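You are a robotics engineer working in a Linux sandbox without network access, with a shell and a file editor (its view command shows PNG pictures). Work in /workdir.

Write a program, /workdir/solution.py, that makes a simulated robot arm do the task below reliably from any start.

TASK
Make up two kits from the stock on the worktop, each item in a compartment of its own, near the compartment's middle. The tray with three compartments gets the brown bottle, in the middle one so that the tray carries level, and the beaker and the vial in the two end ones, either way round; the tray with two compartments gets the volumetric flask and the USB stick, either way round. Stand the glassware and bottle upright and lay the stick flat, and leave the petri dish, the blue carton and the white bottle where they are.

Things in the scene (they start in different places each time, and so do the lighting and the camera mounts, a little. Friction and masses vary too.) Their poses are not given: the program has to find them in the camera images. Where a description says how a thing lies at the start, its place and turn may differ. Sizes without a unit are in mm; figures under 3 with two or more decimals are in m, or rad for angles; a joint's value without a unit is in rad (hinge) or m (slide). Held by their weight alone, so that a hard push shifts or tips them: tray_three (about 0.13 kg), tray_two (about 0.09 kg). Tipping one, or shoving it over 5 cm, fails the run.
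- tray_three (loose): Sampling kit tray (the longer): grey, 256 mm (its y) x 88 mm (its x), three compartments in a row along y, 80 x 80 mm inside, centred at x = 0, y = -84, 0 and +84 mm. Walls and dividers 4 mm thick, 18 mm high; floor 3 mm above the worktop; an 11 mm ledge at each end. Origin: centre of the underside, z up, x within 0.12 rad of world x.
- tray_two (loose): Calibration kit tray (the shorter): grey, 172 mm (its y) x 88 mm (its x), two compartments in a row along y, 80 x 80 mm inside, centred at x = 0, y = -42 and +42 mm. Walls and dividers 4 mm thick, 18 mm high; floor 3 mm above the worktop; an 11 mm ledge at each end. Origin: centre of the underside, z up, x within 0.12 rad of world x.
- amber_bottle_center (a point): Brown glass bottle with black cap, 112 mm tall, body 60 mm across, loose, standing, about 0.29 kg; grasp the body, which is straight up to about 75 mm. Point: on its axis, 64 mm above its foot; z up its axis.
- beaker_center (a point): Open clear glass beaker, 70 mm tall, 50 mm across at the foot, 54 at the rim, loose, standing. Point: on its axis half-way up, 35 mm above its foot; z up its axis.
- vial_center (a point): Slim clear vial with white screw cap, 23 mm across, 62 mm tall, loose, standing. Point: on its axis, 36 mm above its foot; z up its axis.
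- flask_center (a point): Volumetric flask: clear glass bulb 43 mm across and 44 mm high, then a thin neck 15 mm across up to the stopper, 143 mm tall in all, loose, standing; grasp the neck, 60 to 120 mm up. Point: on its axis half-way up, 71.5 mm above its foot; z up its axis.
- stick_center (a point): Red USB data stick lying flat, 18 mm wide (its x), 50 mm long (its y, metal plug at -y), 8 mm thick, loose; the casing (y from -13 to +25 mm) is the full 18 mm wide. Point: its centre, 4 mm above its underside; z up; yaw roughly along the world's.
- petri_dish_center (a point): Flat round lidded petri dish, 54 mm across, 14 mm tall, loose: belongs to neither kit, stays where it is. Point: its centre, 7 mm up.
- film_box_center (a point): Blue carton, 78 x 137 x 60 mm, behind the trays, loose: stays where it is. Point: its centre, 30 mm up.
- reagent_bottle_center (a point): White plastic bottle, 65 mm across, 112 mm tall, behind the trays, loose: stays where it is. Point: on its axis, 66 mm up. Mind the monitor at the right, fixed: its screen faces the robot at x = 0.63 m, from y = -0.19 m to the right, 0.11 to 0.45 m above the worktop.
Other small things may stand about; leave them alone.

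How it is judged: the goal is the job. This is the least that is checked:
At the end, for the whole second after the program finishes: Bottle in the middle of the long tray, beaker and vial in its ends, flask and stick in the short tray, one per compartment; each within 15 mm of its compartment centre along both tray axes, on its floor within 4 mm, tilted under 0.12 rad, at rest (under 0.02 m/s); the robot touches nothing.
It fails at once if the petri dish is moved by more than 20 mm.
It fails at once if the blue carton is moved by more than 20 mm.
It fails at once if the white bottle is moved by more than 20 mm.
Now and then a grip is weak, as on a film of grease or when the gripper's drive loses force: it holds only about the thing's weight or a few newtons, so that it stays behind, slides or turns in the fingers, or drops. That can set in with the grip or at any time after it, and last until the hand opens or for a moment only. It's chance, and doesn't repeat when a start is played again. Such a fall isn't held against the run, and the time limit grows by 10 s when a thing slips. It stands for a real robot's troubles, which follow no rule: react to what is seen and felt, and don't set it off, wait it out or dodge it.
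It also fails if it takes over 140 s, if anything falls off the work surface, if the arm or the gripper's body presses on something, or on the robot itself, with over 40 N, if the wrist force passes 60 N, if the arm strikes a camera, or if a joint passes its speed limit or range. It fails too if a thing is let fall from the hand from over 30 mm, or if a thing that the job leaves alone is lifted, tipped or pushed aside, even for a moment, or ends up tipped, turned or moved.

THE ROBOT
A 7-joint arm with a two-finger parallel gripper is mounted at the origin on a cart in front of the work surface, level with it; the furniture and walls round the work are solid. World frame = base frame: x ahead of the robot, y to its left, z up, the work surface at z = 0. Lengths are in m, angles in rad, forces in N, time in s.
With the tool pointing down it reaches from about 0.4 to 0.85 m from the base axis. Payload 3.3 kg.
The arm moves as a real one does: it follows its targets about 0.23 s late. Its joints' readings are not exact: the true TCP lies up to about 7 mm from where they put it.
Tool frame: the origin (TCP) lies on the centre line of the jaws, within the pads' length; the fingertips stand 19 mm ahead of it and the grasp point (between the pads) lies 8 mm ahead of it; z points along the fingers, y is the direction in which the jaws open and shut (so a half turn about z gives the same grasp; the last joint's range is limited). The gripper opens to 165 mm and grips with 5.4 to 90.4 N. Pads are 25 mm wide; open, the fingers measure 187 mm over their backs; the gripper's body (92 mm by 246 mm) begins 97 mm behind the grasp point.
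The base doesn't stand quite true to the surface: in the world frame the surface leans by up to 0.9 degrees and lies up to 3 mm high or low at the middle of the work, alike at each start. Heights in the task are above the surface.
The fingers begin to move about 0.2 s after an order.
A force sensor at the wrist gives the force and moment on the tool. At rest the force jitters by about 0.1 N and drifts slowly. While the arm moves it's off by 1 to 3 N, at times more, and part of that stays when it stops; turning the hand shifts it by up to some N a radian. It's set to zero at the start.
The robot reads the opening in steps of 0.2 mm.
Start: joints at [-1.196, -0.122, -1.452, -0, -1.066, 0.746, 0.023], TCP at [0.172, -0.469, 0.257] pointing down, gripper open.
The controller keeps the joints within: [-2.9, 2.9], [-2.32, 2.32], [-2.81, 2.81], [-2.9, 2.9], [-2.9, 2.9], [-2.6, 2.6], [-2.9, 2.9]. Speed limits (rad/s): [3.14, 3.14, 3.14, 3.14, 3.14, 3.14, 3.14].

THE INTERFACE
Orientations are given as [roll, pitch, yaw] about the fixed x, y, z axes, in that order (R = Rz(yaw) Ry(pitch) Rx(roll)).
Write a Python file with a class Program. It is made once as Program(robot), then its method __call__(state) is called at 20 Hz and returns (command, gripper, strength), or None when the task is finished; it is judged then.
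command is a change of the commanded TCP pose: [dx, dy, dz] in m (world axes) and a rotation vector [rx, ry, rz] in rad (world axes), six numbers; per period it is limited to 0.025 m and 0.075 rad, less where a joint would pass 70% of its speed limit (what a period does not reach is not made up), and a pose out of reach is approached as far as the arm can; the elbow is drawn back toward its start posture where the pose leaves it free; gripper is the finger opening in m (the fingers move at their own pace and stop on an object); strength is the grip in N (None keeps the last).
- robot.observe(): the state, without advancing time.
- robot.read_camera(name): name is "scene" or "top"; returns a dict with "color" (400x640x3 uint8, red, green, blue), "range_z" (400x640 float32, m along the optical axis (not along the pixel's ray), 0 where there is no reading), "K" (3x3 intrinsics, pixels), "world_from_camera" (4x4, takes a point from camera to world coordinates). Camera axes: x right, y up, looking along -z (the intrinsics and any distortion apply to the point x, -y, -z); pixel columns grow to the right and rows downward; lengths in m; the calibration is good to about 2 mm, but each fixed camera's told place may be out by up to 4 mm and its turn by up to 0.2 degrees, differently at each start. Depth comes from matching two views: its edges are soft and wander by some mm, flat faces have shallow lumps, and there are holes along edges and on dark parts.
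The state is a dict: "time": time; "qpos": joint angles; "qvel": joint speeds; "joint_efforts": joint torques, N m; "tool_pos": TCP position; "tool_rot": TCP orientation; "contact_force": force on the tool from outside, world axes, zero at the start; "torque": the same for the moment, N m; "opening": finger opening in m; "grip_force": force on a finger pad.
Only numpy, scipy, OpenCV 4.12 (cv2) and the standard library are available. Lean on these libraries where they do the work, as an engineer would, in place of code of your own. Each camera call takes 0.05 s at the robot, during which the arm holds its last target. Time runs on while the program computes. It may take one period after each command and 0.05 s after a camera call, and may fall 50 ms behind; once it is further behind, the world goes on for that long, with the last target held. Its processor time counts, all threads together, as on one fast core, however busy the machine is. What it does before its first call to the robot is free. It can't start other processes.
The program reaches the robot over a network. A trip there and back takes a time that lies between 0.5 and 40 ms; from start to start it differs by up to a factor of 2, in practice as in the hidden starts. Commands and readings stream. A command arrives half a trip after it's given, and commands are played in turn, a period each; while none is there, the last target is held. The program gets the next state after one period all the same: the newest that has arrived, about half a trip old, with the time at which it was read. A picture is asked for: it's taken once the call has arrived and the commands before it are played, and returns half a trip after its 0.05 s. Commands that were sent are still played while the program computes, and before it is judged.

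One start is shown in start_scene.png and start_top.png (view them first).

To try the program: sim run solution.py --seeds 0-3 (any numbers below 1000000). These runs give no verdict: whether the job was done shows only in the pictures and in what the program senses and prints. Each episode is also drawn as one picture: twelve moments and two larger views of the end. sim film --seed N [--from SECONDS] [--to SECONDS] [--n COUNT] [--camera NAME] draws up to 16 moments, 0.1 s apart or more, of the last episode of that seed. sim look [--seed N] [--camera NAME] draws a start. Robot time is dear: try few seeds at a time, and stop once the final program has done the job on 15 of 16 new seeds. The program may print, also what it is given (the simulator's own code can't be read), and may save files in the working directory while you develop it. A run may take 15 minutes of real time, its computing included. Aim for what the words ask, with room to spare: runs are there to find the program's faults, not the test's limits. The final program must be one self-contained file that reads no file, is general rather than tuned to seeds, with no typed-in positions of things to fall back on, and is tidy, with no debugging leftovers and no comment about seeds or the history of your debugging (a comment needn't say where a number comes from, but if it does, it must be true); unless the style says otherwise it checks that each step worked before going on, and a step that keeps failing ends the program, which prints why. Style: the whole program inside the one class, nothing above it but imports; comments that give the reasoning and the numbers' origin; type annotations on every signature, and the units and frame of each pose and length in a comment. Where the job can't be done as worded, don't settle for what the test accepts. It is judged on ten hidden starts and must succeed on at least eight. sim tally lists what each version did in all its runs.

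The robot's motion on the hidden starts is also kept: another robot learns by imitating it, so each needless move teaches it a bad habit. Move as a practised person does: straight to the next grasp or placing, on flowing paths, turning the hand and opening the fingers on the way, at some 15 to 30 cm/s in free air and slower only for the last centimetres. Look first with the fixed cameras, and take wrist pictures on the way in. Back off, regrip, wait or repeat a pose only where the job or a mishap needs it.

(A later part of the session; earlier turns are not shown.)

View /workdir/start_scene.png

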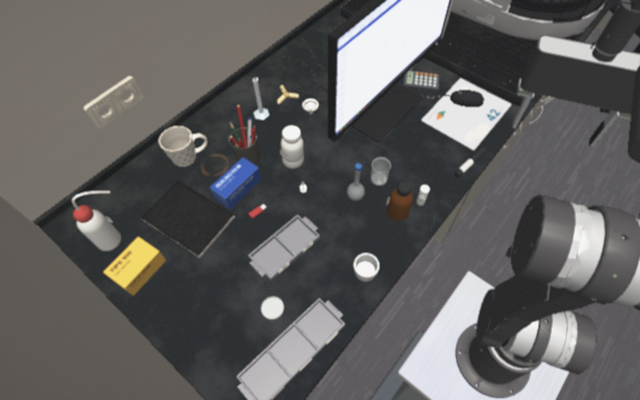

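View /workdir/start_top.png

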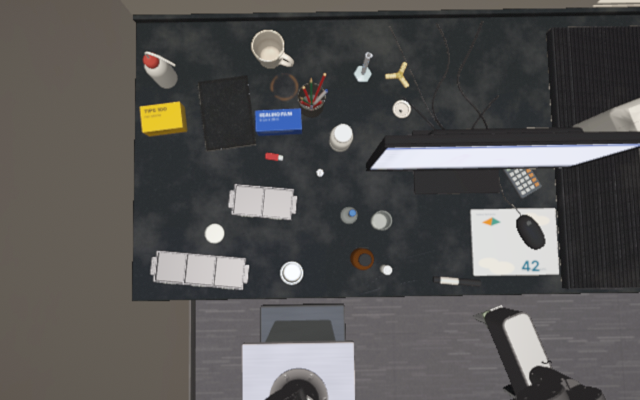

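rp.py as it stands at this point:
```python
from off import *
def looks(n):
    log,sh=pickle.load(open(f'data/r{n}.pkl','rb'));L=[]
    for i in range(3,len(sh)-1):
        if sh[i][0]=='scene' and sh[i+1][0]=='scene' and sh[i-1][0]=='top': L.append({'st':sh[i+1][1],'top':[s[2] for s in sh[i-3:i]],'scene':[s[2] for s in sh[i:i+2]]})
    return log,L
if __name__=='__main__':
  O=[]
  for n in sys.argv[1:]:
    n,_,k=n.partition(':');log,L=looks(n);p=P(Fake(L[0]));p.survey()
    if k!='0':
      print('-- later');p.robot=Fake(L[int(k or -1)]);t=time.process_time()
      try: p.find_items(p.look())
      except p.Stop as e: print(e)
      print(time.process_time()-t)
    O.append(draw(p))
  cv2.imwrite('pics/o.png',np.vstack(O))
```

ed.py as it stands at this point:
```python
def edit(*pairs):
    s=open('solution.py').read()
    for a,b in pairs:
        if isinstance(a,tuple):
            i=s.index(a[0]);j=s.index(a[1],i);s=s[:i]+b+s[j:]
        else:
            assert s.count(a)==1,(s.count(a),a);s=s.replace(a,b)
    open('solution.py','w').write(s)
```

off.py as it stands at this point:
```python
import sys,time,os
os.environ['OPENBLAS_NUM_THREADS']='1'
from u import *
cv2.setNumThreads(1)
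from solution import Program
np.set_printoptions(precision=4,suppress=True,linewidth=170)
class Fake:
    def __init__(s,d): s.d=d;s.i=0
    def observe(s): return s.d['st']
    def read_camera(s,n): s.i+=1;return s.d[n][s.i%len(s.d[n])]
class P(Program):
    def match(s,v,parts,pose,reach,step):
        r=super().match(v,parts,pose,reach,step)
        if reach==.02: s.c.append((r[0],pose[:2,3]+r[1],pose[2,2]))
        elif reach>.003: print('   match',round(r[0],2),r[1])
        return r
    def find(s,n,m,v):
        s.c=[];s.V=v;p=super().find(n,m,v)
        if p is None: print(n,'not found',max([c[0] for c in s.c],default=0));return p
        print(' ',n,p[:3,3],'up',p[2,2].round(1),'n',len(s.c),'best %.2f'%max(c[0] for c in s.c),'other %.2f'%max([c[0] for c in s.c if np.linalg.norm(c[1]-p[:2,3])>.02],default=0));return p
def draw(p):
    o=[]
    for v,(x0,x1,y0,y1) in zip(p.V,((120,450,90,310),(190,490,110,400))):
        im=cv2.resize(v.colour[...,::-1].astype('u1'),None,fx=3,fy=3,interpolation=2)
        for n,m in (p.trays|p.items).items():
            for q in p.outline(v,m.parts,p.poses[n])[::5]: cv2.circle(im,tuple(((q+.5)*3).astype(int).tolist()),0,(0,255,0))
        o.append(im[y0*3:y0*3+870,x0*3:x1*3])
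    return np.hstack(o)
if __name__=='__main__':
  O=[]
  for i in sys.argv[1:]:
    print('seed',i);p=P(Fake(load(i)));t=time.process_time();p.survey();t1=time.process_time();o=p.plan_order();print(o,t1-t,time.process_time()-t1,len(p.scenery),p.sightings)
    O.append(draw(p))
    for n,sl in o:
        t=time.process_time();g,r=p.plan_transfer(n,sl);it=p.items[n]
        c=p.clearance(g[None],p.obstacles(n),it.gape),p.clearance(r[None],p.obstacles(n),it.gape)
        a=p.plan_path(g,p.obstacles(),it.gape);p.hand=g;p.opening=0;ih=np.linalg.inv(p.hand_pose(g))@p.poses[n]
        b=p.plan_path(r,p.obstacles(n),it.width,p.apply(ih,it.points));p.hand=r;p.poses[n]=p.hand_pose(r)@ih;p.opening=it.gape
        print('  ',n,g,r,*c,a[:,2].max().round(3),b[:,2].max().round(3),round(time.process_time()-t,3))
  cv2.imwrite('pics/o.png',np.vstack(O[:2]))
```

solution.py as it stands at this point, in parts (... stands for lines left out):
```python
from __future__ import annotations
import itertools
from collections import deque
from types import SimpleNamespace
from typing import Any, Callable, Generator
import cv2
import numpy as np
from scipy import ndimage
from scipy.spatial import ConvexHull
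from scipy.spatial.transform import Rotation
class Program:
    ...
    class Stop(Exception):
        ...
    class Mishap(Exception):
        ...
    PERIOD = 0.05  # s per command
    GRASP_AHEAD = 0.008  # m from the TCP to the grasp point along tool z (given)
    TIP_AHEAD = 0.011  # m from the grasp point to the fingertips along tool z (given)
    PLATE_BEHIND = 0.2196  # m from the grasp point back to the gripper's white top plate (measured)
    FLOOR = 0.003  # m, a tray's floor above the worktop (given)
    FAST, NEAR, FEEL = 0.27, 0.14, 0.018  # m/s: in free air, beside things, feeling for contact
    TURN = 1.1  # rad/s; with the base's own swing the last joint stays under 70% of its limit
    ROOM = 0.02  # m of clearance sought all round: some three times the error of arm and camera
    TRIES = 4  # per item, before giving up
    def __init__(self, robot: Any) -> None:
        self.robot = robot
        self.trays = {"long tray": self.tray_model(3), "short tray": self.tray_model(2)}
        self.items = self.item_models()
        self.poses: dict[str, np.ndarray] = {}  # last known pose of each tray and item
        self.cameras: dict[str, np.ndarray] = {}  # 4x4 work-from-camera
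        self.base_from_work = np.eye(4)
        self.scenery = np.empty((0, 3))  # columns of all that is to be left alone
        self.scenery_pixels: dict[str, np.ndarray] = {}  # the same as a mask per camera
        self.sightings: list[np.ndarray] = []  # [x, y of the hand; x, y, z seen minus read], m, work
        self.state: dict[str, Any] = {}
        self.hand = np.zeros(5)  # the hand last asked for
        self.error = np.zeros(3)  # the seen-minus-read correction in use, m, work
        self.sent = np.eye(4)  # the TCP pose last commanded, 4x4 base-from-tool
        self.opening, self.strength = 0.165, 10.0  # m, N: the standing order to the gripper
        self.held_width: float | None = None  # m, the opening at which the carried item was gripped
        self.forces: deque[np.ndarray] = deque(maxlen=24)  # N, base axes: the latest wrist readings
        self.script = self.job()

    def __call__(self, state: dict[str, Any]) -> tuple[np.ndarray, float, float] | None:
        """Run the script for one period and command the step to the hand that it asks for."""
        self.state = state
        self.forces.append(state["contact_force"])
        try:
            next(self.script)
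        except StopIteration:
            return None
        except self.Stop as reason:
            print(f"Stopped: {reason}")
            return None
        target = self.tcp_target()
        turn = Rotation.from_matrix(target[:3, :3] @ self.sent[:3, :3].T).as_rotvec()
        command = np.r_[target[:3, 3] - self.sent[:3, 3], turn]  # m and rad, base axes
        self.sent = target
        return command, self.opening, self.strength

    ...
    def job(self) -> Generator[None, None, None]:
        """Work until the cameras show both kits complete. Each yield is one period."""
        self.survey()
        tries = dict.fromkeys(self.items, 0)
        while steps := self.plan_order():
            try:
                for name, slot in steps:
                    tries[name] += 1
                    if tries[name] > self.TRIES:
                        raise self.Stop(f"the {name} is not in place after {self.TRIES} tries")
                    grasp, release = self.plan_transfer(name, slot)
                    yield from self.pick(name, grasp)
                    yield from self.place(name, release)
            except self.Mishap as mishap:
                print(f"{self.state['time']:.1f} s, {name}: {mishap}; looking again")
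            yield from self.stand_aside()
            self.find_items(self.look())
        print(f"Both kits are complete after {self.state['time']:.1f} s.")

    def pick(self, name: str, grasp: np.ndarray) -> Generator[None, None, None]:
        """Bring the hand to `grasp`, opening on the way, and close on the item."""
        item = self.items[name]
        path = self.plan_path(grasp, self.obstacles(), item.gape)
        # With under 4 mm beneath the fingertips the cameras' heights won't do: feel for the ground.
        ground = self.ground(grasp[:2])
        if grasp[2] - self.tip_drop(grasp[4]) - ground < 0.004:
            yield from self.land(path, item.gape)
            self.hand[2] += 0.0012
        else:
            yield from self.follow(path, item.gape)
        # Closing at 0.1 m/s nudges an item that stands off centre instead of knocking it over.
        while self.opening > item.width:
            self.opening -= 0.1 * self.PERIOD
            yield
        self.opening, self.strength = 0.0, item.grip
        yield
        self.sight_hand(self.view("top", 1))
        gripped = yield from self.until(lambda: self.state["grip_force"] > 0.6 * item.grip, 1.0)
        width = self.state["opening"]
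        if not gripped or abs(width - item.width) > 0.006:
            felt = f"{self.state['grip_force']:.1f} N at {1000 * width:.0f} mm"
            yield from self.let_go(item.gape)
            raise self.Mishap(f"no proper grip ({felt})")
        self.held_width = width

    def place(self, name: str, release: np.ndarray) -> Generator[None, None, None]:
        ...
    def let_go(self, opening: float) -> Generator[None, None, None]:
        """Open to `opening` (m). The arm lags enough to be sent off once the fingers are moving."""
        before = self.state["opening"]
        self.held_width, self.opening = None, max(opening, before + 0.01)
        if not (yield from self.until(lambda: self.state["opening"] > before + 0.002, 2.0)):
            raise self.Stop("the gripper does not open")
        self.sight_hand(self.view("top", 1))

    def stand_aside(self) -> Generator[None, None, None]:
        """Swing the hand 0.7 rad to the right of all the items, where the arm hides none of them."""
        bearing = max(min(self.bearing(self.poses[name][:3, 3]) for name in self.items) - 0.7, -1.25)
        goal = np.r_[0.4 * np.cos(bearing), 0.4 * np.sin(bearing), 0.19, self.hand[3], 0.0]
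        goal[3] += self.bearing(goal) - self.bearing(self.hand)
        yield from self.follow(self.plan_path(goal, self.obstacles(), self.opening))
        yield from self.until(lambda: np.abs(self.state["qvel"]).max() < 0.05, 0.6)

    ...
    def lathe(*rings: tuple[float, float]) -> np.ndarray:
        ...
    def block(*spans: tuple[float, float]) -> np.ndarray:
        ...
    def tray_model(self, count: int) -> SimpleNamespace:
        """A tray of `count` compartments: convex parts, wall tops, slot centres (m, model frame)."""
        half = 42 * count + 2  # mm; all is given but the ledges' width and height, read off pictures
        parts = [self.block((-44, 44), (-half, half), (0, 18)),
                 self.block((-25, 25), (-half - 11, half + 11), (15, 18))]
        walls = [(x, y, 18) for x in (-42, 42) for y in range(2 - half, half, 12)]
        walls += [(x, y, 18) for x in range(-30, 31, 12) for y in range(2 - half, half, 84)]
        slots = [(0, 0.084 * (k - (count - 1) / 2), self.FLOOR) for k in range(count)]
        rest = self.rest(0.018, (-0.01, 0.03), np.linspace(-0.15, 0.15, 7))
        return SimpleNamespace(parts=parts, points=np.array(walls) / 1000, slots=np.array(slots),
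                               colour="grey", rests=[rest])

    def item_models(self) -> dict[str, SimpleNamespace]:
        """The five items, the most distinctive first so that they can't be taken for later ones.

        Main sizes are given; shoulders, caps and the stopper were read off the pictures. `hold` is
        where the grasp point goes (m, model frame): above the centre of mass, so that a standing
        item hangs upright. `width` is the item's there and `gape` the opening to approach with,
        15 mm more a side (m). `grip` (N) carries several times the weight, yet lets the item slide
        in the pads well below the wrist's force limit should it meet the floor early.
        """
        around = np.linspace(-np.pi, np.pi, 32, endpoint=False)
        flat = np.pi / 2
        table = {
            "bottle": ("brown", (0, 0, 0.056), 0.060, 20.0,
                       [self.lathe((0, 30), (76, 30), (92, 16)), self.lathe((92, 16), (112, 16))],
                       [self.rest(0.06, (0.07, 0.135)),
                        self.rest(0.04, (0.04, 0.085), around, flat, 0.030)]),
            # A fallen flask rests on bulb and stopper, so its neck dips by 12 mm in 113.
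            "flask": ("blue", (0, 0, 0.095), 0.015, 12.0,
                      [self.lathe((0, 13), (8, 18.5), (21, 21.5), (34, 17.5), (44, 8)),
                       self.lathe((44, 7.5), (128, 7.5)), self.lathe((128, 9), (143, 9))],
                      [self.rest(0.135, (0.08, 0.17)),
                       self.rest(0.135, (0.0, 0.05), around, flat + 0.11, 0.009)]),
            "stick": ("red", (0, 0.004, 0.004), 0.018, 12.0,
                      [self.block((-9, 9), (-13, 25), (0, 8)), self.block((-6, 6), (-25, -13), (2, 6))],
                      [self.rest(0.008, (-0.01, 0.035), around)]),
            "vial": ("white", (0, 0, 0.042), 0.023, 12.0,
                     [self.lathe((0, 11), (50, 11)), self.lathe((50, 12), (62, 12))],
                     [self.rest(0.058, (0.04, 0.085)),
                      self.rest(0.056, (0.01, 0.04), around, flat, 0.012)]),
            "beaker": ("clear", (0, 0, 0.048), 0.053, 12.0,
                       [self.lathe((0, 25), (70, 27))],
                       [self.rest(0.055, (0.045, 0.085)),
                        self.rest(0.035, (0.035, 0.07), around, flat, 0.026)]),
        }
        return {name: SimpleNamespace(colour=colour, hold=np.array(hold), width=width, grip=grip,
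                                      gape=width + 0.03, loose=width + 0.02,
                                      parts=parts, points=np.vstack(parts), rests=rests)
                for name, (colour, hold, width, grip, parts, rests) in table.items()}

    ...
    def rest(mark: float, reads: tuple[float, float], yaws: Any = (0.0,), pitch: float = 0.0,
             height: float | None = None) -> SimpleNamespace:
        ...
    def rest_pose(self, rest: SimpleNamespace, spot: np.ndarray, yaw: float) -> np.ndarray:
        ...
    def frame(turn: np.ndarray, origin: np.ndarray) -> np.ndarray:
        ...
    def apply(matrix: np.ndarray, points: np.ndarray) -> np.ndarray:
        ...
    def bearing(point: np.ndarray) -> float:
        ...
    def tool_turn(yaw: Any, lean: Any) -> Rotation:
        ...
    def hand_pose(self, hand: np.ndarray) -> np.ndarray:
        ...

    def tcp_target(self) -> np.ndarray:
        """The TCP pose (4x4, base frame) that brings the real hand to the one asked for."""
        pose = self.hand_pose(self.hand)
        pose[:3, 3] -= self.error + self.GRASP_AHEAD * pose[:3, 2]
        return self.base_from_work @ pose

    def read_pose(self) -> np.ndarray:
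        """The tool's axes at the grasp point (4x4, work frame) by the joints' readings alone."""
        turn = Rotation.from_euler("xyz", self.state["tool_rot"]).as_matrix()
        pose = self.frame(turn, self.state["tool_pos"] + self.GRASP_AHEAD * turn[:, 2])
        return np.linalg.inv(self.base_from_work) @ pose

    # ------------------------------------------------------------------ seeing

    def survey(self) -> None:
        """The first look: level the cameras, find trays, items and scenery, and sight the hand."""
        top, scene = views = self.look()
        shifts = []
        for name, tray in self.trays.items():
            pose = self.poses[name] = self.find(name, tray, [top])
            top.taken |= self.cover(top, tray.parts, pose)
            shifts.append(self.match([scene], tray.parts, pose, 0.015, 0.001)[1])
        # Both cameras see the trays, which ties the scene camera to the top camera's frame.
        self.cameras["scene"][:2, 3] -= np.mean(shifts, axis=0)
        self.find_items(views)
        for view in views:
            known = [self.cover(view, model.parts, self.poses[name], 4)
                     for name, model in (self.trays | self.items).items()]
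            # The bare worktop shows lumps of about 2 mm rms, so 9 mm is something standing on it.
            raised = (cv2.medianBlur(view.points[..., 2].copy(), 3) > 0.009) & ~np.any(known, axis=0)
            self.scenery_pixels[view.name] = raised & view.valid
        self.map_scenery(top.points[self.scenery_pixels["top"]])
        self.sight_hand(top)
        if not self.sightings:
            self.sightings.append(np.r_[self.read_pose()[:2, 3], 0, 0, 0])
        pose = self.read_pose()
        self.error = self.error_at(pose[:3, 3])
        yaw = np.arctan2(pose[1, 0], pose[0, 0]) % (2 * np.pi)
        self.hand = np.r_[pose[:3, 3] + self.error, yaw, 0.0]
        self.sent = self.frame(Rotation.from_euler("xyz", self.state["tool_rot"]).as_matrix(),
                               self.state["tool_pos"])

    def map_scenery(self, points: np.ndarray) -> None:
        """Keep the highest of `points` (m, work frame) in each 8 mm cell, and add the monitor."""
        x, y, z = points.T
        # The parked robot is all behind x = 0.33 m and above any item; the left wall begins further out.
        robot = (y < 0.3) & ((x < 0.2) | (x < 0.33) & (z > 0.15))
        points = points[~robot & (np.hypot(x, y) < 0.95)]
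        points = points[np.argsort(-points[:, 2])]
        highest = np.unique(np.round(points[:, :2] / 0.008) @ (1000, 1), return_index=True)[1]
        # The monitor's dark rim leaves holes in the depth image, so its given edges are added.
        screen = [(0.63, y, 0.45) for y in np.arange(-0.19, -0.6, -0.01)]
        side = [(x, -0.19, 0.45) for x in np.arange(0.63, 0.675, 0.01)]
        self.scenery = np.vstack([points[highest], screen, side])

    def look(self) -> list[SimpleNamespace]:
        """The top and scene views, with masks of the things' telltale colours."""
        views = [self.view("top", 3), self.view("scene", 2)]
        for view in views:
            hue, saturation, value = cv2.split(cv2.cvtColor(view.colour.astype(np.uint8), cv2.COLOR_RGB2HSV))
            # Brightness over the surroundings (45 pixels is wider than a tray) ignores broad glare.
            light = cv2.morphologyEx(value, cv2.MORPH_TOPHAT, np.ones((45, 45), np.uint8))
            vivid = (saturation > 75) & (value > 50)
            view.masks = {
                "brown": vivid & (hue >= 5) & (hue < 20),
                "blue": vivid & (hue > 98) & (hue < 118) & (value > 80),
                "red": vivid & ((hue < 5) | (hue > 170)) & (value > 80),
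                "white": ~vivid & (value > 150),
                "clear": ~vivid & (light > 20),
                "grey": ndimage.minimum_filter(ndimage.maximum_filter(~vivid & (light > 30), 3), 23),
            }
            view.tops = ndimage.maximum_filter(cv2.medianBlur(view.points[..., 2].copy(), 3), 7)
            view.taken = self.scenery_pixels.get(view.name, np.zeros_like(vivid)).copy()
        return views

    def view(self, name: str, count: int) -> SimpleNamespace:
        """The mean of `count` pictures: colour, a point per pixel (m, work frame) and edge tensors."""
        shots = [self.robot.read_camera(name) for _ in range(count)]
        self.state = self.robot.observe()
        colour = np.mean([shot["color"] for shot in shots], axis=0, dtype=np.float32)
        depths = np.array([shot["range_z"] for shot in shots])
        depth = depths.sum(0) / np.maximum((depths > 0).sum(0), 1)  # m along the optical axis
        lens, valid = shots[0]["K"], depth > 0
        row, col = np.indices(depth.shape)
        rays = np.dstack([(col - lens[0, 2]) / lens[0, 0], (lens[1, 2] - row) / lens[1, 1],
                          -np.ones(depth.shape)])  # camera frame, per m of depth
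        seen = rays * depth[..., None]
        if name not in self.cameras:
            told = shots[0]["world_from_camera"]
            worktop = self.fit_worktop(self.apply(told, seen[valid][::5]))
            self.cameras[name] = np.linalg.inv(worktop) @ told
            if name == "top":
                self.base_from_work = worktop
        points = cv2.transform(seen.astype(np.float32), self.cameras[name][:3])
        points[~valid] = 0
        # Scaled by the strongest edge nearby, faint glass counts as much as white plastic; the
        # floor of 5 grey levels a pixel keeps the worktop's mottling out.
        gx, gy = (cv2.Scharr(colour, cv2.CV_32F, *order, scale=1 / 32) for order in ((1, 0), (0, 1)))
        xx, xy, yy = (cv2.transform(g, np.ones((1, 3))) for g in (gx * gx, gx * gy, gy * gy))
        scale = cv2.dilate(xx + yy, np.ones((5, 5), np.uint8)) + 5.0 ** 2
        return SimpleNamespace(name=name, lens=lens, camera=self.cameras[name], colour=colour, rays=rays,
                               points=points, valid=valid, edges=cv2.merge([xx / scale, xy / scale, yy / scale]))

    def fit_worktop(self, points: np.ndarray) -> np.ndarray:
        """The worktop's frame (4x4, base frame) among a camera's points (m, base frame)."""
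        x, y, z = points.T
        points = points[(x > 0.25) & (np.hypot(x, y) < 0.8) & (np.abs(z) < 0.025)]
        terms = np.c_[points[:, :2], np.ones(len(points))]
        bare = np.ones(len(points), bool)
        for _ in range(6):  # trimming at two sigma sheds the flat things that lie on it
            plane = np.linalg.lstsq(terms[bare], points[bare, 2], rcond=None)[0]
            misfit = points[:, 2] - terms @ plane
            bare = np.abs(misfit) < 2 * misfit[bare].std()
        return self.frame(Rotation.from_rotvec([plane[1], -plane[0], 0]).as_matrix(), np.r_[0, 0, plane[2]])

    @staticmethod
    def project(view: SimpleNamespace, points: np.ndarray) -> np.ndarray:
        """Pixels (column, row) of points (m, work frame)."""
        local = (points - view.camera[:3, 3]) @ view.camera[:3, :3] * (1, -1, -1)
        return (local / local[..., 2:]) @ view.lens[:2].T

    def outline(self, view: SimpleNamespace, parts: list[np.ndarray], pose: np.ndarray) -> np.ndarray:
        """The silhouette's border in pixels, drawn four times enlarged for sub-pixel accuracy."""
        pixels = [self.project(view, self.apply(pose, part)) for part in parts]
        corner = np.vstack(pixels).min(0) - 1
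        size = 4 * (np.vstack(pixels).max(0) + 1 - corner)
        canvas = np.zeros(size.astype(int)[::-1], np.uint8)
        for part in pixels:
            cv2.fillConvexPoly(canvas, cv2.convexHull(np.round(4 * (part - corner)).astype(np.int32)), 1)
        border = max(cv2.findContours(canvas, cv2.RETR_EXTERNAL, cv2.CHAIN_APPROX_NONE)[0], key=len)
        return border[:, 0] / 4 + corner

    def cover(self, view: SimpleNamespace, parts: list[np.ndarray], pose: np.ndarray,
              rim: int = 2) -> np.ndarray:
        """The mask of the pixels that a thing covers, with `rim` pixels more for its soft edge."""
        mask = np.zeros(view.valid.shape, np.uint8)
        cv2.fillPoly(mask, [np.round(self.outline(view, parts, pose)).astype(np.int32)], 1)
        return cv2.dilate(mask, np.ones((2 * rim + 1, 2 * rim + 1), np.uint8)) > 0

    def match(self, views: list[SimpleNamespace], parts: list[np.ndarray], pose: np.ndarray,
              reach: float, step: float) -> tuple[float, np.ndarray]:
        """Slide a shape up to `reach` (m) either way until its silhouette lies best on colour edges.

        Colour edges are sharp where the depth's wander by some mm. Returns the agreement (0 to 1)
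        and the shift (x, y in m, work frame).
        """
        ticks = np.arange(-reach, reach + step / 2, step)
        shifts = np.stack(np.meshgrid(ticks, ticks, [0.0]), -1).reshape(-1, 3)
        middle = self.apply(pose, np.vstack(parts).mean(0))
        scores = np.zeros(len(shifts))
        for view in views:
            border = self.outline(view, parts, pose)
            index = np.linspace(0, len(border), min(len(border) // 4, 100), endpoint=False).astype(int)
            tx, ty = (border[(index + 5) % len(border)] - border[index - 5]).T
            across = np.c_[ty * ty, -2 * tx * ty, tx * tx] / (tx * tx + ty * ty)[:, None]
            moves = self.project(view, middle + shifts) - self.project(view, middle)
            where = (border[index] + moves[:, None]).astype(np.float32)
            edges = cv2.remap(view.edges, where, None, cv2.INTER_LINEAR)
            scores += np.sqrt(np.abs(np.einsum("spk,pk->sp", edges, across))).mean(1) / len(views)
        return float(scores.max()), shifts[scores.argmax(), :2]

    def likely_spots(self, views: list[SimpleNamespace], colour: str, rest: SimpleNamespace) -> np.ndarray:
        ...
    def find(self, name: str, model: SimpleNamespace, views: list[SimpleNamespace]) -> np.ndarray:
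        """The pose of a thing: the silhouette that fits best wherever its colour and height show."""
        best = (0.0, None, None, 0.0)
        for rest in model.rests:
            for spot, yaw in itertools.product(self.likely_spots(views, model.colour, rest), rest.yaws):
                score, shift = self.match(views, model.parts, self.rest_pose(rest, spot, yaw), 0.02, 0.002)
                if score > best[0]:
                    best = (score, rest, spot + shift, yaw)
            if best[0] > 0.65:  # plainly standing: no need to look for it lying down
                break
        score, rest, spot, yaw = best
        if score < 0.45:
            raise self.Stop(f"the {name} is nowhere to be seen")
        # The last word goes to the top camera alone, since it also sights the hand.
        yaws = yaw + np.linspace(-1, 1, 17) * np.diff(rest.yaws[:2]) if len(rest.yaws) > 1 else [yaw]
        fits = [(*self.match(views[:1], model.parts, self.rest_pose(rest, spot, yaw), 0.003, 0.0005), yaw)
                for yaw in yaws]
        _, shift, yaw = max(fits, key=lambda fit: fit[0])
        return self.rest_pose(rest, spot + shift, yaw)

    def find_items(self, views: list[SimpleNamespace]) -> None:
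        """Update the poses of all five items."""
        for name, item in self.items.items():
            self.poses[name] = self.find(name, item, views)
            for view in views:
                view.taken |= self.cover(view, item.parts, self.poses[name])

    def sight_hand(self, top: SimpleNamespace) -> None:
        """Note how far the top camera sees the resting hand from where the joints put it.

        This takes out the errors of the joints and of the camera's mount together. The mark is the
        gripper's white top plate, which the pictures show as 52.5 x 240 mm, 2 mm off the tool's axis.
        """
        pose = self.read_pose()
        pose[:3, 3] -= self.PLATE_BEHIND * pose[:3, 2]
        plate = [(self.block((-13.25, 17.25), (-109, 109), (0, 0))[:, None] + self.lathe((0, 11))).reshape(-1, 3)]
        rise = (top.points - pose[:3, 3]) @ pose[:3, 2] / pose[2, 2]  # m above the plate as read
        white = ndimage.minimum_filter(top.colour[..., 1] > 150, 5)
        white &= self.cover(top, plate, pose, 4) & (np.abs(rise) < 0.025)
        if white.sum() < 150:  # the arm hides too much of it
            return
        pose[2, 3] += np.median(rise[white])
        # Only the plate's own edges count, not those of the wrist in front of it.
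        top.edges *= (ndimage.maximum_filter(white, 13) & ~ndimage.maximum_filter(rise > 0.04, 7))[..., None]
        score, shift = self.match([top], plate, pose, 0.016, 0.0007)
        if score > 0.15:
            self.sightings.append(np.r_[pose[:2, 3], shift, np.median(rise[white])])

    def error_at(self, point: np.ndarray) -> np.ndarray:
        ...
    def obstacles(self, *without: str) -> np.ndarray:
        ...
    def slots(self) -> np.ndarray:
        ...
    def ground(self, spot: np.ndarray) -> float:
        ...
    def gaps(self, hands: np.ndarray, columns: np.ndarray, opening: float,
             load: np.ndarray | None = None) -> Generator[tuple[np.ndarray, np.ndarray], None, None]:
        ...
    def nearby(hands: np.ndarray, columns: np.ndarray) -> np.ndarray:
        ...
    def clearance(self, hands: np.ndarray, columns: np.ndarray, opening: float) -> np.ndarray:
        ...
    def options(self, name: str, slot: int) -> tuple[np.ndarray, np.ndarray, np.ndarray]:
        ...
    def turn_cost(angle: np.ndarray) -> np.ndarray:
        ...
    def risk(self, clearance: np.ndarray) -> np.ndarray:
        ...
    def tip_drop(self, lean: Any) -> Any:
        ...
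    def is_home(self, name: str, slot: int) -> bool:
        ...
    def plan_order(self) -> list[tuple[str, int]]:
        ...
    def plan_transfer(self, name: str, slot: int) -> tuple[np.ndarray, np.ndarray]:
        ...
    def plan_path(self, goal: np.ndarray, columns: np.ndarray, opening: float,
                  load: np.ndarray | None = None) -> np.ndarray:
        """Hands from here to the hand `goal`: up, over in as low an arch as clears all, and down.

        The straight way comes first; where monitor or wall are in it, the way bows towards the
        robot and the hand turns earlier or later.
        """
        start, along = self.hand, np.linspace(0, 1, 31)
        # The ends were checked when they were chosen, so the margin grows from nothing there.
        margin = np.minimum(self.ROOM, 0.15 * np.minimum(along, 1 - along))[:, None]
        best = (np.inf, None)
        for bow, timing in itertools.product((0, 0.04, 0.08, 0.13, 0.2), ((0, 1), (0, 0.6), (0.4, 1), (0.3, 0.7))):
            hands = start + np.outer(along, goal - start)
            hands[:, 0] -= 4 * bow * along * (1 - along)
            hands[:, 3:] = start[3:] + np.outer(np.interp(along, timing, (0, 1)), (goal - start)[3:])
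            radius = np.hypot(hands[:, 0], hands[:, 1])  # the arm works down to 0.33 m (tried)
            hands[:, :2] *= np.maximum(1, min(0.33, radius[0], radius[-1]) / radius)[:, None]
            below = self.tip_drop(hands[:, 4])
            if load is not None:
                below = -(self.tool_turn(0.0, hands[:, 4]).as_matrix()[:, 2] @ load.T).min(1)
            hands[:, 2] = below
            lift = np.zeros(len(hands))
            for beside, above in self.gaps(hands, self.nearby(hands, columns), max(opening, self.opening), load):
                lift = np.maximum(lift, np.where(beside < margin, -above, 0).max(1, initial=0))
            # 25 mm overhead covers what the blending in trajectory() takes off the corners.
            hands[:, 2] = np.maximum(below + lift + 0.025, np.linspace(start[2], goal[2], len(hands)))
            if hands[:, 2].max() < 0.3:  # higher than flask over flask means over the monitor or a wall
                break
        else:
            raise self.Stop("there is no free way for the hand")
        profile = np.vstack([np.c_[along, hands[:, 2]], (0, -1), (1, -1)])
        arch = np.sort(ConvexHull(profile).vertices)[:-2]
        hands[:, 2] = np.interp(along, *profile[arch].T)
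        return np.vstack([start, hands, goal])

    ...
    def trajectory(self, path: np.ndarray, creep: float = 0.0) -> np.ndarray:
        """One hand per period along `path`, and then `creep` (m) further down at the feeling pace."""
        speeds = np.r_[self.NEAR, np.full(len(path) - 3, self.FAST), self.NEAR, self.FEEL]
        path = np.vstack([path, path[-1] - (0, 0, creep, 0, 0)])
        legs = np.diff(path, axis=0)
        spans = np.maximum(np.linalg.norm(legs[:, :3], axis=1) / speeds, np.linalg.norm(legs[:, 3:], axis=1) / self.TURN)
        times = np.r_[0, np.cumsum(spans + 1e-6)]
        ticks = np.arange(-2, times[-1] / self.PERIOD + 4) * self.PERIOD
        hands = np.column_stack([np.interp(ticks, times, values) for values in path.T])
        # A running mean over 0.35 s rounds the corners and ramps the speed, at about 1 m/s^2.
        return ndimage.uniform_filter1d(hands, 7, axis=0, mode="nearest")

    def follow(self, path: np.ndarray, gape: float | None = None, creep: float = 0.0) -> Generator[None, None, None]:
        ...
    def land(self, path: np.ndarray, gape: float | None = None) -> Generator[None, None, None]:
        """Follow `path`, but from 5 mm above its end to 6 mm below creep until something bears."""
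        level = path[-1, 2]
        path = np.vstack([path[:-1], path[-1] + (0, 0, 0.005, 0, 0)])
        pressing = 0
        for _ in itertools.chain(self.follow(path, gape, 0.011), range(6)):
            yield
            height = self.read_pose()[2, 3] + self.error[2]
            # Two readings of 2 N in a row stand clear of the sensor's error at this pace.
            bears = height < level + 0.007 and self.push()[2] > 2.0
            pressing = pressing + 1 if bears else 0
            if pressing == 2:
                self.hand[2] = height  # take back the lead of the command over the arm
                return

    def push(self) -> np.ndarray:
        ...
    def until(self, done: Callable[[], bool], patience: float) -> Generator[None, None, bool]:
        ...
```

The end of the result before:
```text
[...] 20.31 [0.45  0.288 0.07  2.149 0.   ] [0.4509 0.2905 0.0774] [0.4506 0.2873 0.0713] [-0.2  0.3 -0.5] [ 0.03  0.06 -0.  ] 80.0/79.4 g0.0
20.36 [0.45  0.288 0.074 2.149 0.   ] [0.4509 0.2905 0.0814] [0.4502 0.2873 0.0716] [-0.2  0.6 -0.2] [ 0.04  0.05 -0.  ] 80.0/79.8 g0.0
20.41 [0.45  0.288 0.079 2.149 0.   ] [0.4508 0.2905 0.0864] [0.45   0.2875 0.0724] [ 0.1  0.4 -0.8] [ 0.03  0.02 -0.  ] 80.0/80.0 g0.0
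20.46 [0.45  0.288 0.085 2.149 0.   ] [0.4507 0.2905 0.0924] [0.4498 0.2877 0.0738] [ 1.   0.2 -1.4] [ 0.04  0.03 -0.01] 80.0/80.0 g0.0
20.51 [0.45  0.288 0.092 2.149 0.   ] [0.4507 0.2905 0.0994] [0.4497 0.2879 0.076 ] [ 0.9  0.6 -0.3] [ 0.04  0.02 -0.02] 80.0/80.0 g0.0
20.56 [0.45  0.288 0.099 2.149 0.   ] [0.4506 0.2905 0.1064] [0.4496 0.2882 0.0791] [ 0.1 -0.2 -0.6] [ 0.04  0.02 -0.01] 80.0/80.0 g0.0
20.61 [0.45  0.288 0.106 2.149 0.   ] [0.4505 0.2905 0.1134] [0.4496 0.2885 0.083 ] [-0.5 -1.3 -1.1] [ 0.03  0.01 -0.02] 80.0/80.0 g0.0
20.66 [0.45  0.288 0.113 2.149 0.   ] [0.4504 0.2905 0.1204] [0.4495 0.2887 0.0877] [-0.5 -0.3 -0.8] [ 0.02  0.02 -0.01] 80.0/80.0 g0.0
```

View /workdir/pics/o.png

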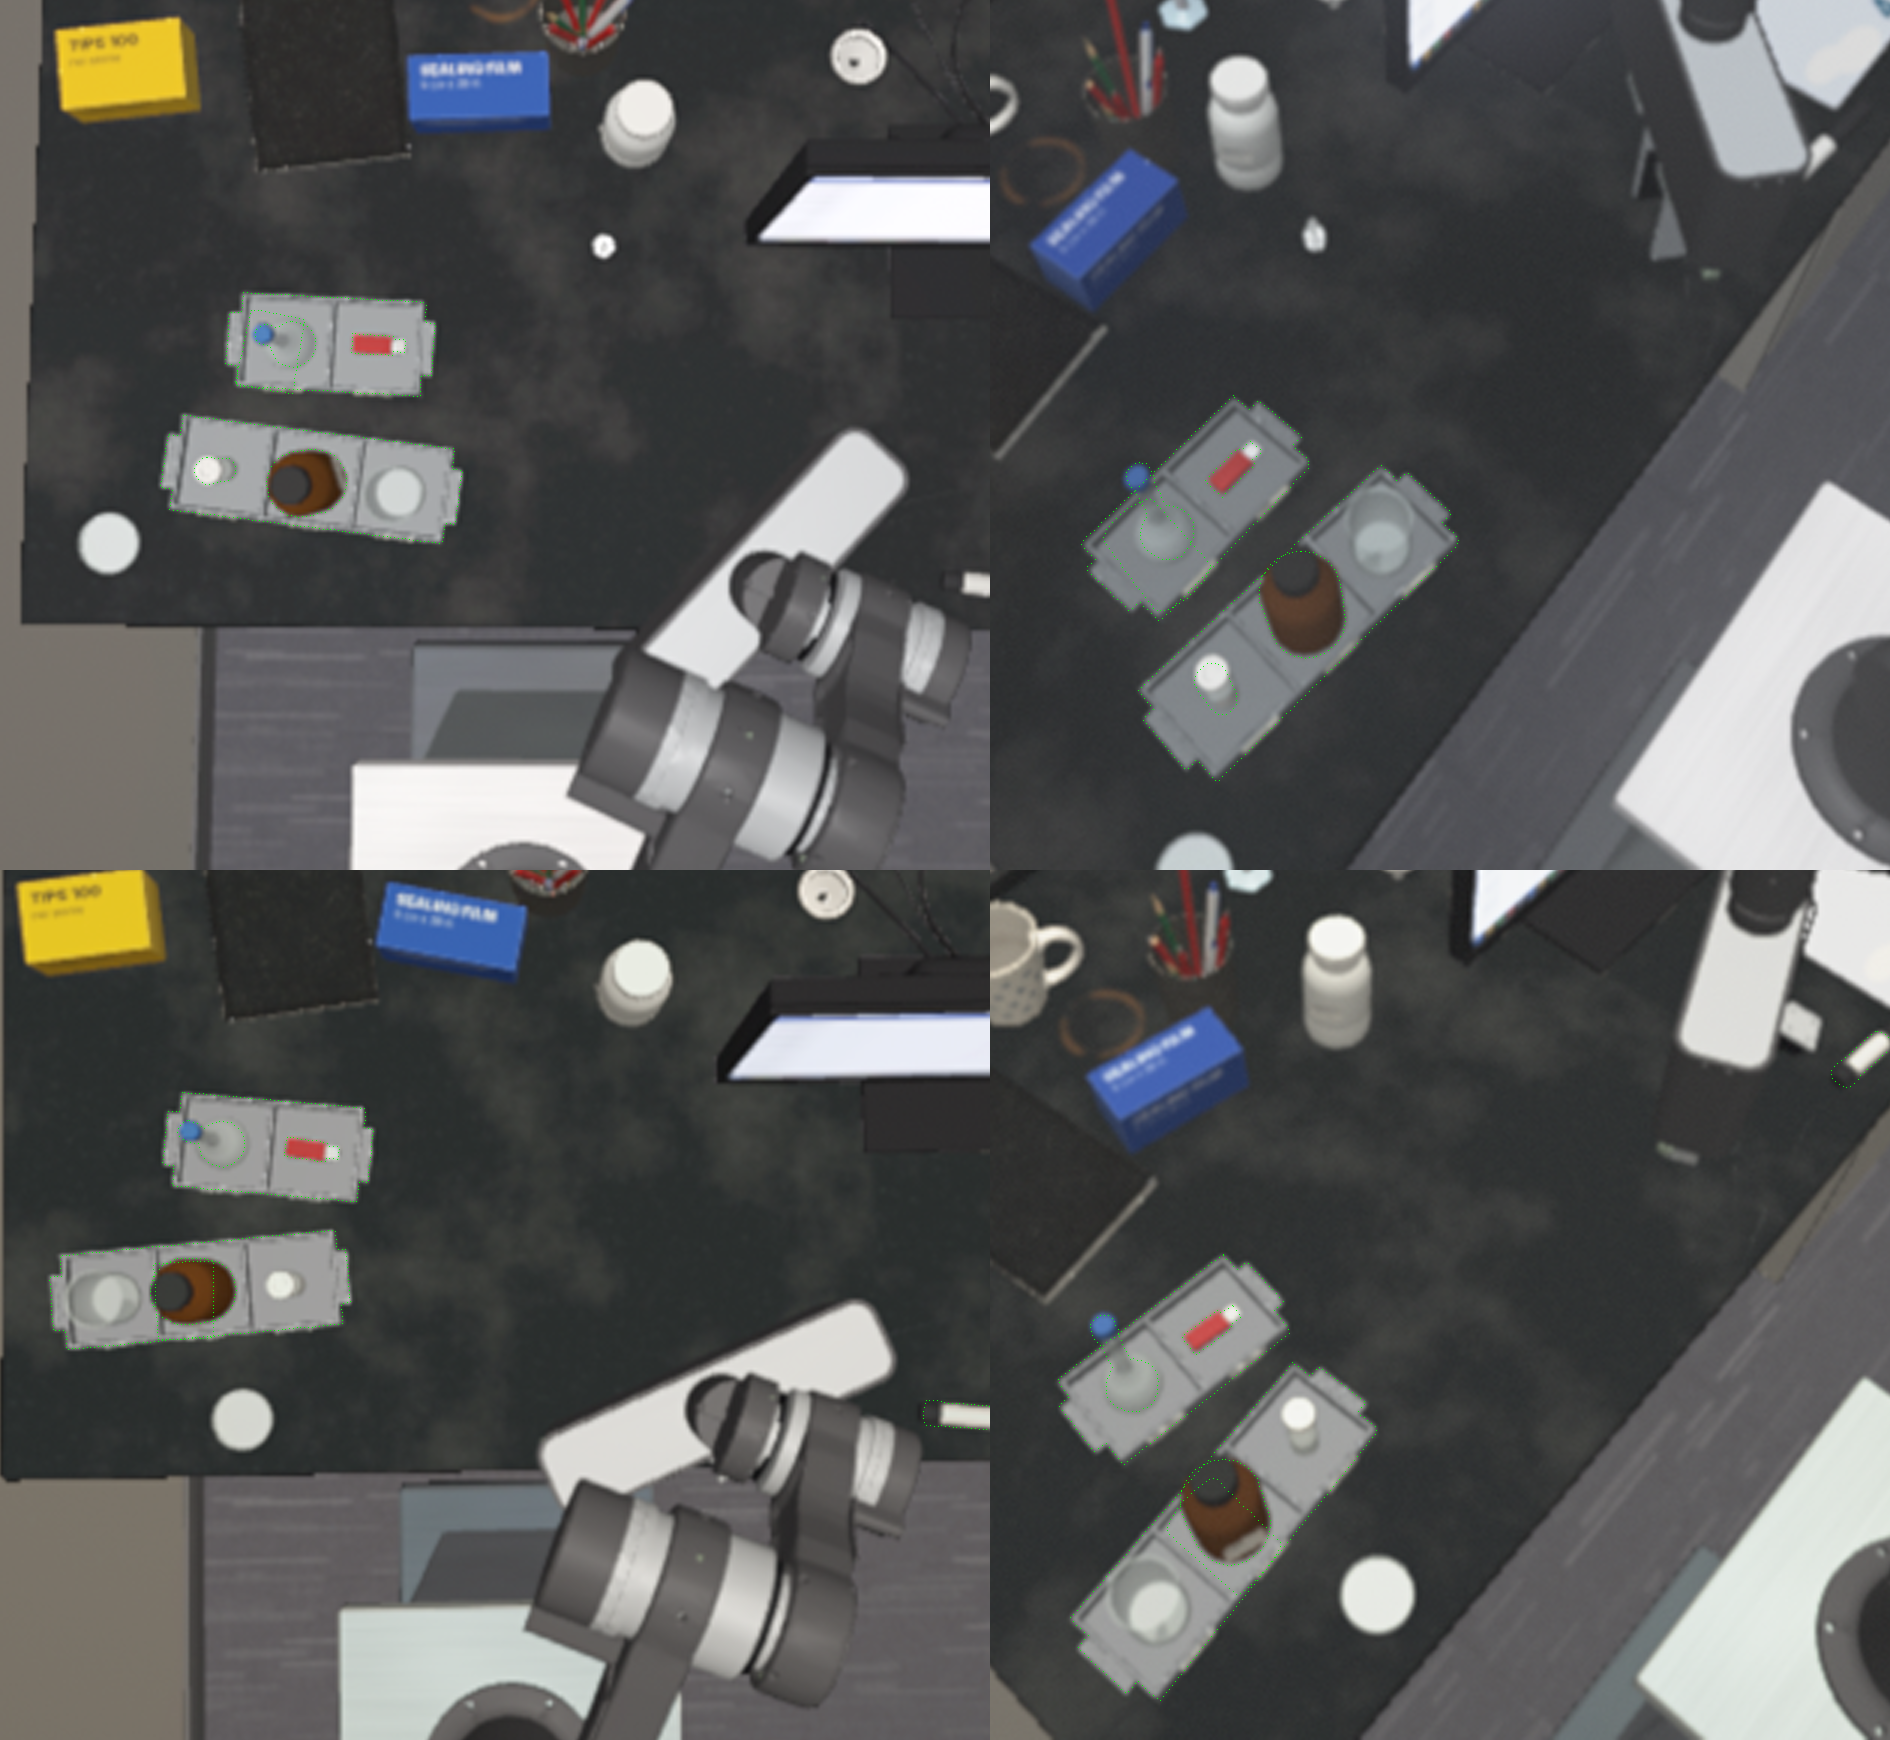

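```bash
cd /workdir; python3 - <<'E'
from off import *
from scipy.signal import lfilter
log,sh=pickle.load(open('data/r80223.pkl','rb'))
t=np.array([l[0]['time'] for l in log[1:-1]]);c=np.array([l[2] for l in log[1:-1]]);p=np.array([l[0]['tool_pos'] for l in log[1:-1]])
T=np.arange(t[0],t[-1],.005);R=[]
for d in np.arange(0,.3,.02):
  for tau in np.arange(.02,.25,.02):
    a=np.exp(-.005/tau);e=[np.interp(t,T,lfilter([1-a],[1,-a],np.interp(T-d,t,c[:,k]-c[0,k])))-p[:,k] for k in range(3)]
    R.append((np.std(e,axis=1).sum().round(4),d.round(2),tau.round(2)))
print(np.array(sorted(R)[:4]))
from rp import looks
_,L=looks(80223)
o=[]
for c in('top','scene'):
  a,b=[np.mean([f['color'] for f in l[c]],0) for l in L];print(np.median(b/(a+.01),axis=(0,1)));o.append(np.clip(128+4*(b-a),0,255)[...,::-1])
cv2.imwrite('pics/o.png',cv2.resize(np.hstack(o).astype('u1'),None,fx=1.5,fy=1.5))
E
```

View /workdir/pics/o.png

```text
[[0.0044 0.18   0.1   ]
 [0.0044 0.2    0.08  ]
 [0.0046 0.22   0.06  ]
 [0.0047 0.16   0.12  ]]
[0.9602 0.9595 0.959 ]
[0.9999 0.9999 0.9999]
```

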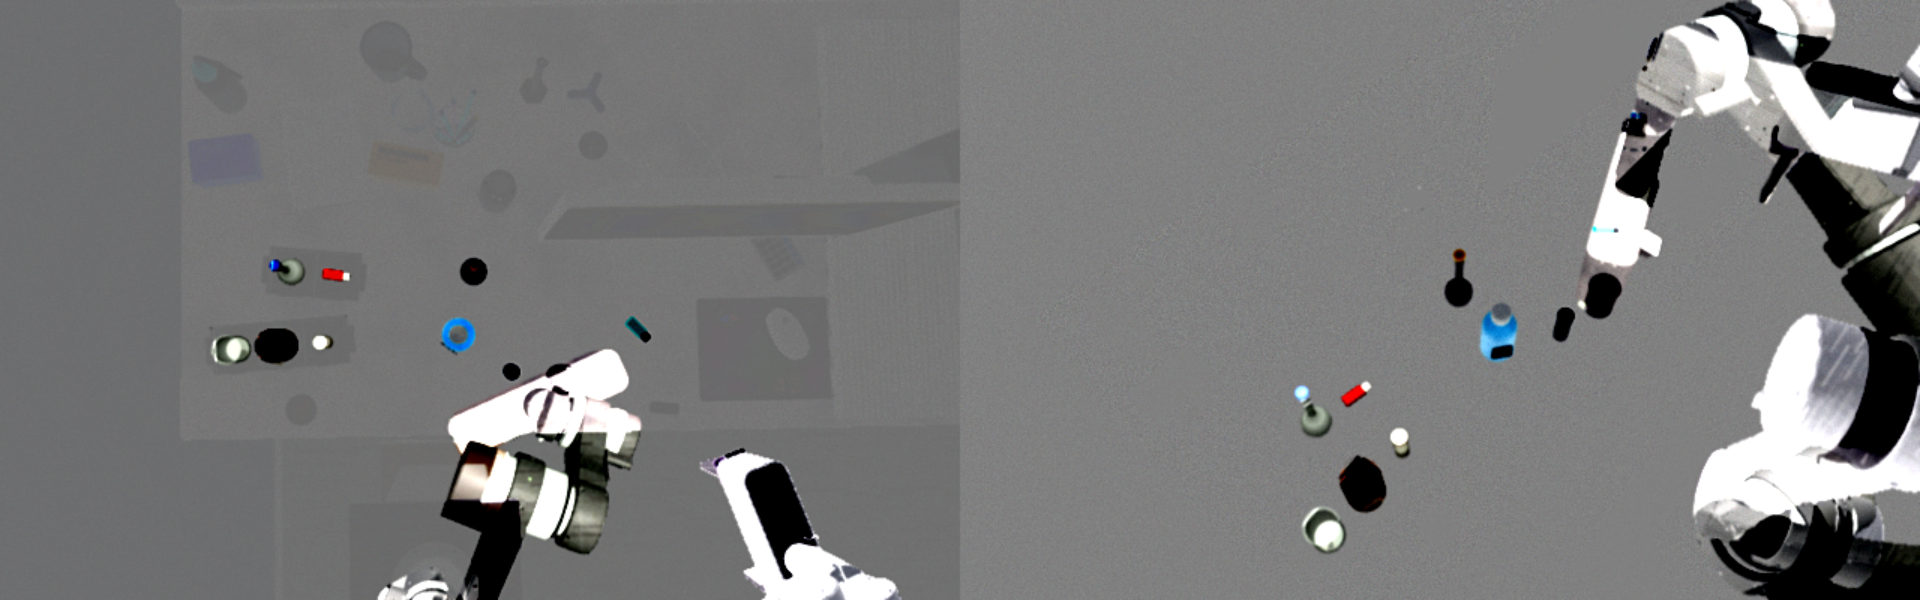

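```bash
cd /workdir; python3 - <<'E'
from ed import edit
edit(
("        self.scenery_pixels: dict[str, np.ndarray] = {}  # the same as a mask per camera\n",
 "        self.backdrops: dict[str, np.ndarray] = {}  # each camera's first picture, the items painted out\n"),
("        self.survey()\n","        yield  # one empty command lets the arm settle on its target during the survey\n        self.survey()\n"),
("            self.find_items(self.look())\n","            self.look_again()\n"),
("        target = self.tcp_target()\n","        target = self.tcp_target() if self.sightings else self.sent\n"),
("                 self.block((-25, 25), (-half - 11, half + 11), (15, 18))]","                 *(self.block((-25, 25), (end * half, end * (half + 11)), (15, 18)) for end in (-1, 1))]"),
("[self.lathe((0, 25), (70, 27))],","[self.lathe((0, 25), (70, 27)), self.lathe((2, 24)), self.lathe((70, 27))],"),
(("        for view in views:\n            known =","    def map_scenery"),'''        for view in views:
            self.backdrops[view.name] = cv2.inpaint(view.colour.round().astype(np.uint8),
                                                    view.taken.astype(np.uint8), 3, cv2.INPAINT_NS)
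        known = [self.cover(top, model.parts, self.poses[name], 4) for name, model in (self.trays | self.items).items()]
        # The bare worktop shows lumps of about 2 mm rms, so 9 mm is something standing on it.
        self.map_scenery(top.points[(top.heights > 0.009) & top.valid & ~np.any(known, axis=0)])
        self.sight_hand()
        pose = self.read_pose()
        if not self.sightings:
            self.sightings.append(np.r_[pose[:2, 3], 0, 0, 0])
        self.error = self.error_at(pose[:3, 3])
        self.hand = np.r_[pose[:3, 3] + self.error, np.arctan2(pose[1, 0], pose[0, 0]) % (2 * np.pi), 0.0]
        self.sent = self.read_tcp()

    def look_again(self) -> None:
        """Find everything anew; the trays can have been nudged at most."""
        views = self.look()
        for name, tray in self.trays.items():
            self.poses[name][:2, 3] += self.match(views[:1], tray.parts, self.poses[name], 0.02, 0.001)[1]
        # Glass hardly shows on a grey tray, but plainly once the first picture is subtracted (scaled,
        # since the exposure changes). What is left is noise of about one grey level.
        for view in views:
            backdrop = self.backdrops[view.name].astype(np.float32)
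            change = view.colour - backdrop * np.median(view.colour[::4, ::4] / np.maximum(backdrop[::4, ::4], 1))
            view.edges, view.taken = self.edges(change, 2.5), np.abs(change).max(2) < 8
        self.find_items(views)
        self.sent = self.read_tcp()  # the arm is at rest: drop any step that the controller cut short

'''),
("        self.find_items(views)\n        for view in views:\n            self.backdrops","        top.taken[:] = False\n        self.find_items(views)\n        for view in views:\n            self.backdrops"),
(("            view.tops = ndimage","        return views"),'''            view.heights = cv2.medianBlur(view.points[..., 2].copy(), 3)  # m, work frame
            view.tops = ndimage.maximum_filter(view.heights, 7)
            view.taken = np.zeros_like(vivid)  # pixels that need no more searching
'''),
(("        # Scaled by the strongest edge","    def fit_worktop"),'''        return SimpleNamespace(name=name, lens=lens, camera=self.cameras[name], colour=colour, rays=rays,
                               points=points, valid=valid, edges=self.edges(colour, 5.0))

    @staticmethod
    def edges(colour: np.ndarray, floor: float) -> np.ndarray:
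        """The gradient tensor (xx, xy, yy) of each pixel, relative to the strongest edge nearby.

        Thus faint glass counts as much as white plastic, while the `floor` (grey levels a pixel)
        keeps out noise and the worktop's mottling.
        """
        gx, gy = (cv2.Scharr(colour, cv2.CV_32F, *order, scale=1 / 32) for order in ((1, 0), (0, 1)))
        xx, xy, yy = (cv2.transform(g, np.ones((1, 3))) for g in (gx * gx, gx * gy, gy * gy))
        scale = cv2.dilate(xx + yy, np.ones((5, 5), np.uint8)) + floor ** 2
        return cv2.merge([xx / scale, xy / scale, yy / scale])

'''),
(("    def outline(","    def cover("),'''    def outlines(self, view: SimpleNamespace, parts: list[np.ndarray], pose: np.ndarray) -> list[np.ndarray]:
        """The outline of each convex part of a thing, as a polygon in pixels."""
        return [cv2.convexHull(self.project(view, self.apply(pose, part)).astype(np.float32))[:, 0] for part in parts]

'''),
("        cv2.fillPoly(mask, [np.round(self.outline(view, parts, pose)).astype(np.int32)], 1)\n",
"        for outline in self.outlines(view, parts, pose):\n            cv2.fillConvexPoly(mask, outline.round().astype(np.int32), 1)\n"),
(("            border = self.outline(","            moves ="),'''            outlines = self.outlines(view, parts, pose)
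            sides = np.vstack([np.roll(outline, -1, axis=0) - outline for outline in outlines])
            lengths = np.hypot(*sides.T)
            side, share = np.divmod(np.interp(np.linspace(0, lengths.sum(), 80, endpoint=False),
                                              np.r_[0, lengths.cumsum()], np.arange(len(sides) + 1)), 1)
            side = side.astype(int)
            border = np.vstack(outlines)[side] + share[:, None] * sides[side]  # evenly spaced pixels
            tx, ty = sides[side].T / lengths[side]
            across = np.c_[ty * ty, -2 * tx * ty, tx * tx]
'''),
("(border[index] + moves","(border + moves"),
("if best[0] > 0.65:","if best[0] > 0.58:"),
("    def sight_hand(self, top: SimpleNamespace)","    def sight_hand(self)"),
('''        pose = self.read_pose()
        pose[:3, 3] -= self.PLATE''','''        top = self.view("top", 1)
        pose = self.read_pose()
        pose[:3, 3] -= self.PLATE'''),
('''        yield
        self.sight_hand(self.view("top", 1))''','''        yield
        self.sight_hand()'''),
('self.sight_hand(self.view("top", 1))','self.sight_hand()'),
(("    def read_pose","    # ------------------------------------------------------------------ seeing"),'''    def read_tcp(self) -> np.ndarray:
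        """The TCP pose (4x4, base frame) that the robot reports."""
        return self.frame(Rotation.from_euler("xyz", self.state["tool_rot"]).as_matrix(), self.state["tool_pos"])

    def read_pose(self) -> np.ndarray:
        """The tool's axes at the grasp point (4x4, work frame) by the joints' readings alone."""
        pose = np.linalg.inv(self.base_from_work) @ self.read_tcp()
        pose[:3, 3] += self.GRASP_AHEAD * pose[:3, 2]
        return pose

'''),
("            # 25 mm overhead covers what the blending in trajectory() takes off the corners.\n",
"""            # Blending and the arm's lag cut the corners: be 25 mm higher, from 30 mm before to after.
            travel = np.linalg.norm(hands[:, None, :2] - hands[:, :2], axis=2)
            lift = np.where(travel < 0.03, lift, 0.015).max(1)
"""),
("np.linspace(0, 1, 31)","np.linspace(0, 1, 41)"),
("        return ndimage.uniform_filter1d(hands, 7, axis=0, mode=\"nearest\")\n",
"""        hands = ndimage.uniform_filter1d(hands, 7, axis=0, mode="nearest")
        # Beyond its dead time the arm trails by about 0.09 s (measured); leading takes out half of that.
        return hands + np.gradient(hands, axis=0)
"""),
("from 5 mm above its end to 6 mm below","from 5 mm above its end to 7 mm below"),
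("gape, 0.011)","gape, 0.012)"),
("Swing the hand 0.7 rad","Swing the hand 0.6 rad"),("- 0.7, -1.25)","- 0.6, -1.25)"),
)
s=open('off.py').read()
s=s.replace("for q in p.outline(v,m.parts,p.poses[n])[::5]: cv2.circle(im,tuple(((q+.5)*3).astype(int).tolist()),0,(0,255,0))","cv2.polylines(im,[((q+.5)*3).astype('i4') for q in p.outlines(v,m.parts,p.poses[n])],True,(0,255,0))")
open('off.py','w').write(s)
E
python3 rp.py 96723 80223
```

```text
  long tray [0.4185 0.2015 0.    ] up 1.0 n 168 best 0.67 other 0.51
   match 0.67 [-0.008  0.002]
  short tray [ 0.546   0.1865 -0.    ] up 1.0 n 70 best 0.68 other 0.40
   match 0.63 [-0.01   0.001]
  bottle [ 0.3235 -0.298   0.    ] up 1.0 n 9 best 0.63 other 0.27
  flask [0.471 0.018 0.   ] up 1.0 n 5 best 0.61 other 0.28
  stick [ 0.421  -0.4455  0.    ] up 1.0 n 128 best 0.68 other 0.37
  vial [ 0.458 -0.179  0.   ] up 1.0 n 7 best 0.69 other 0.42
  beaker [ 0.5435 -0.266   0.    ] up 1.0 n 18 best 0.75 other 0.49
   match 0.42 [ 0.0001 -0.0027]
-- later
  bottle [0.416 0.202 0.   ] up 1.0 n 8 best 0.61 other 0.32
  flask [0.546  0.2215 0.    ] up 1.0 n 292 best 0.52 other 0.43
  stick [0.546 0.143 0.   ] up 1.0 n 64 best 0.70 other 0.42
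  vial [ 0.3195 -0.4582  0.012 ] up 0.0 n 2037 best 0.48 other 0.47
  beaker [ 0.7896 -0.1175  0.026 ] up 0.0 n 1251 best 0.50 other 0.49
6.077809709
  long tray [0.4505 0.2875 0.    ] up 1.0 n 182 best 0.64 other 0.49
   match 0.7 [ 0.006 -0.002]
  short tray [0.5835 0.2235 0.    ] up 1.0 n 70 best 0.65 other 0.40
   match 0.65 [ 0.007 -0.003]
  bottle [ 0.463 -0.047  0.   ] up 1.0 n 8 best 0.64 other 0.27
  flask [ 0.5835 -0.0785  0.    ] up 1.0 n 5 best 0.58 other 0.29
  stick [ 0.4665 -0.389   0.    ] up 1.0 n 96 best 0.72 other 0.38
  vial [ 0.393 -0.144  0.   ] up 1.0 n 7 best 0.66 other 0.38
  beaker [ 0.378 -0.236  0.   ] up 1.0 n 21 best 0.74 other 0.47
   match 0.42 [-0.0034  0.0008]
-- later
  bottle [0.4495 0.289  0.    ] up 1.0 n 8 best 0.59 other 0.33
  flask [0.5885 0.2675 0.    ] up 1.0 n 228 best 0.50 other 0.45
  stick [0.581 0.185 0.   ] up 1.0 n 128 best 0.66 other 0.39
  vial [ 0.3151 -0.4546  0.012 ] up 0.0 n 2076 best 0.53 other 0.51
  beaker [ 0.7644 -0.1395  0.026 ] up 0.0 n 1351 best 0.51 other 0.50
6.113107259
```

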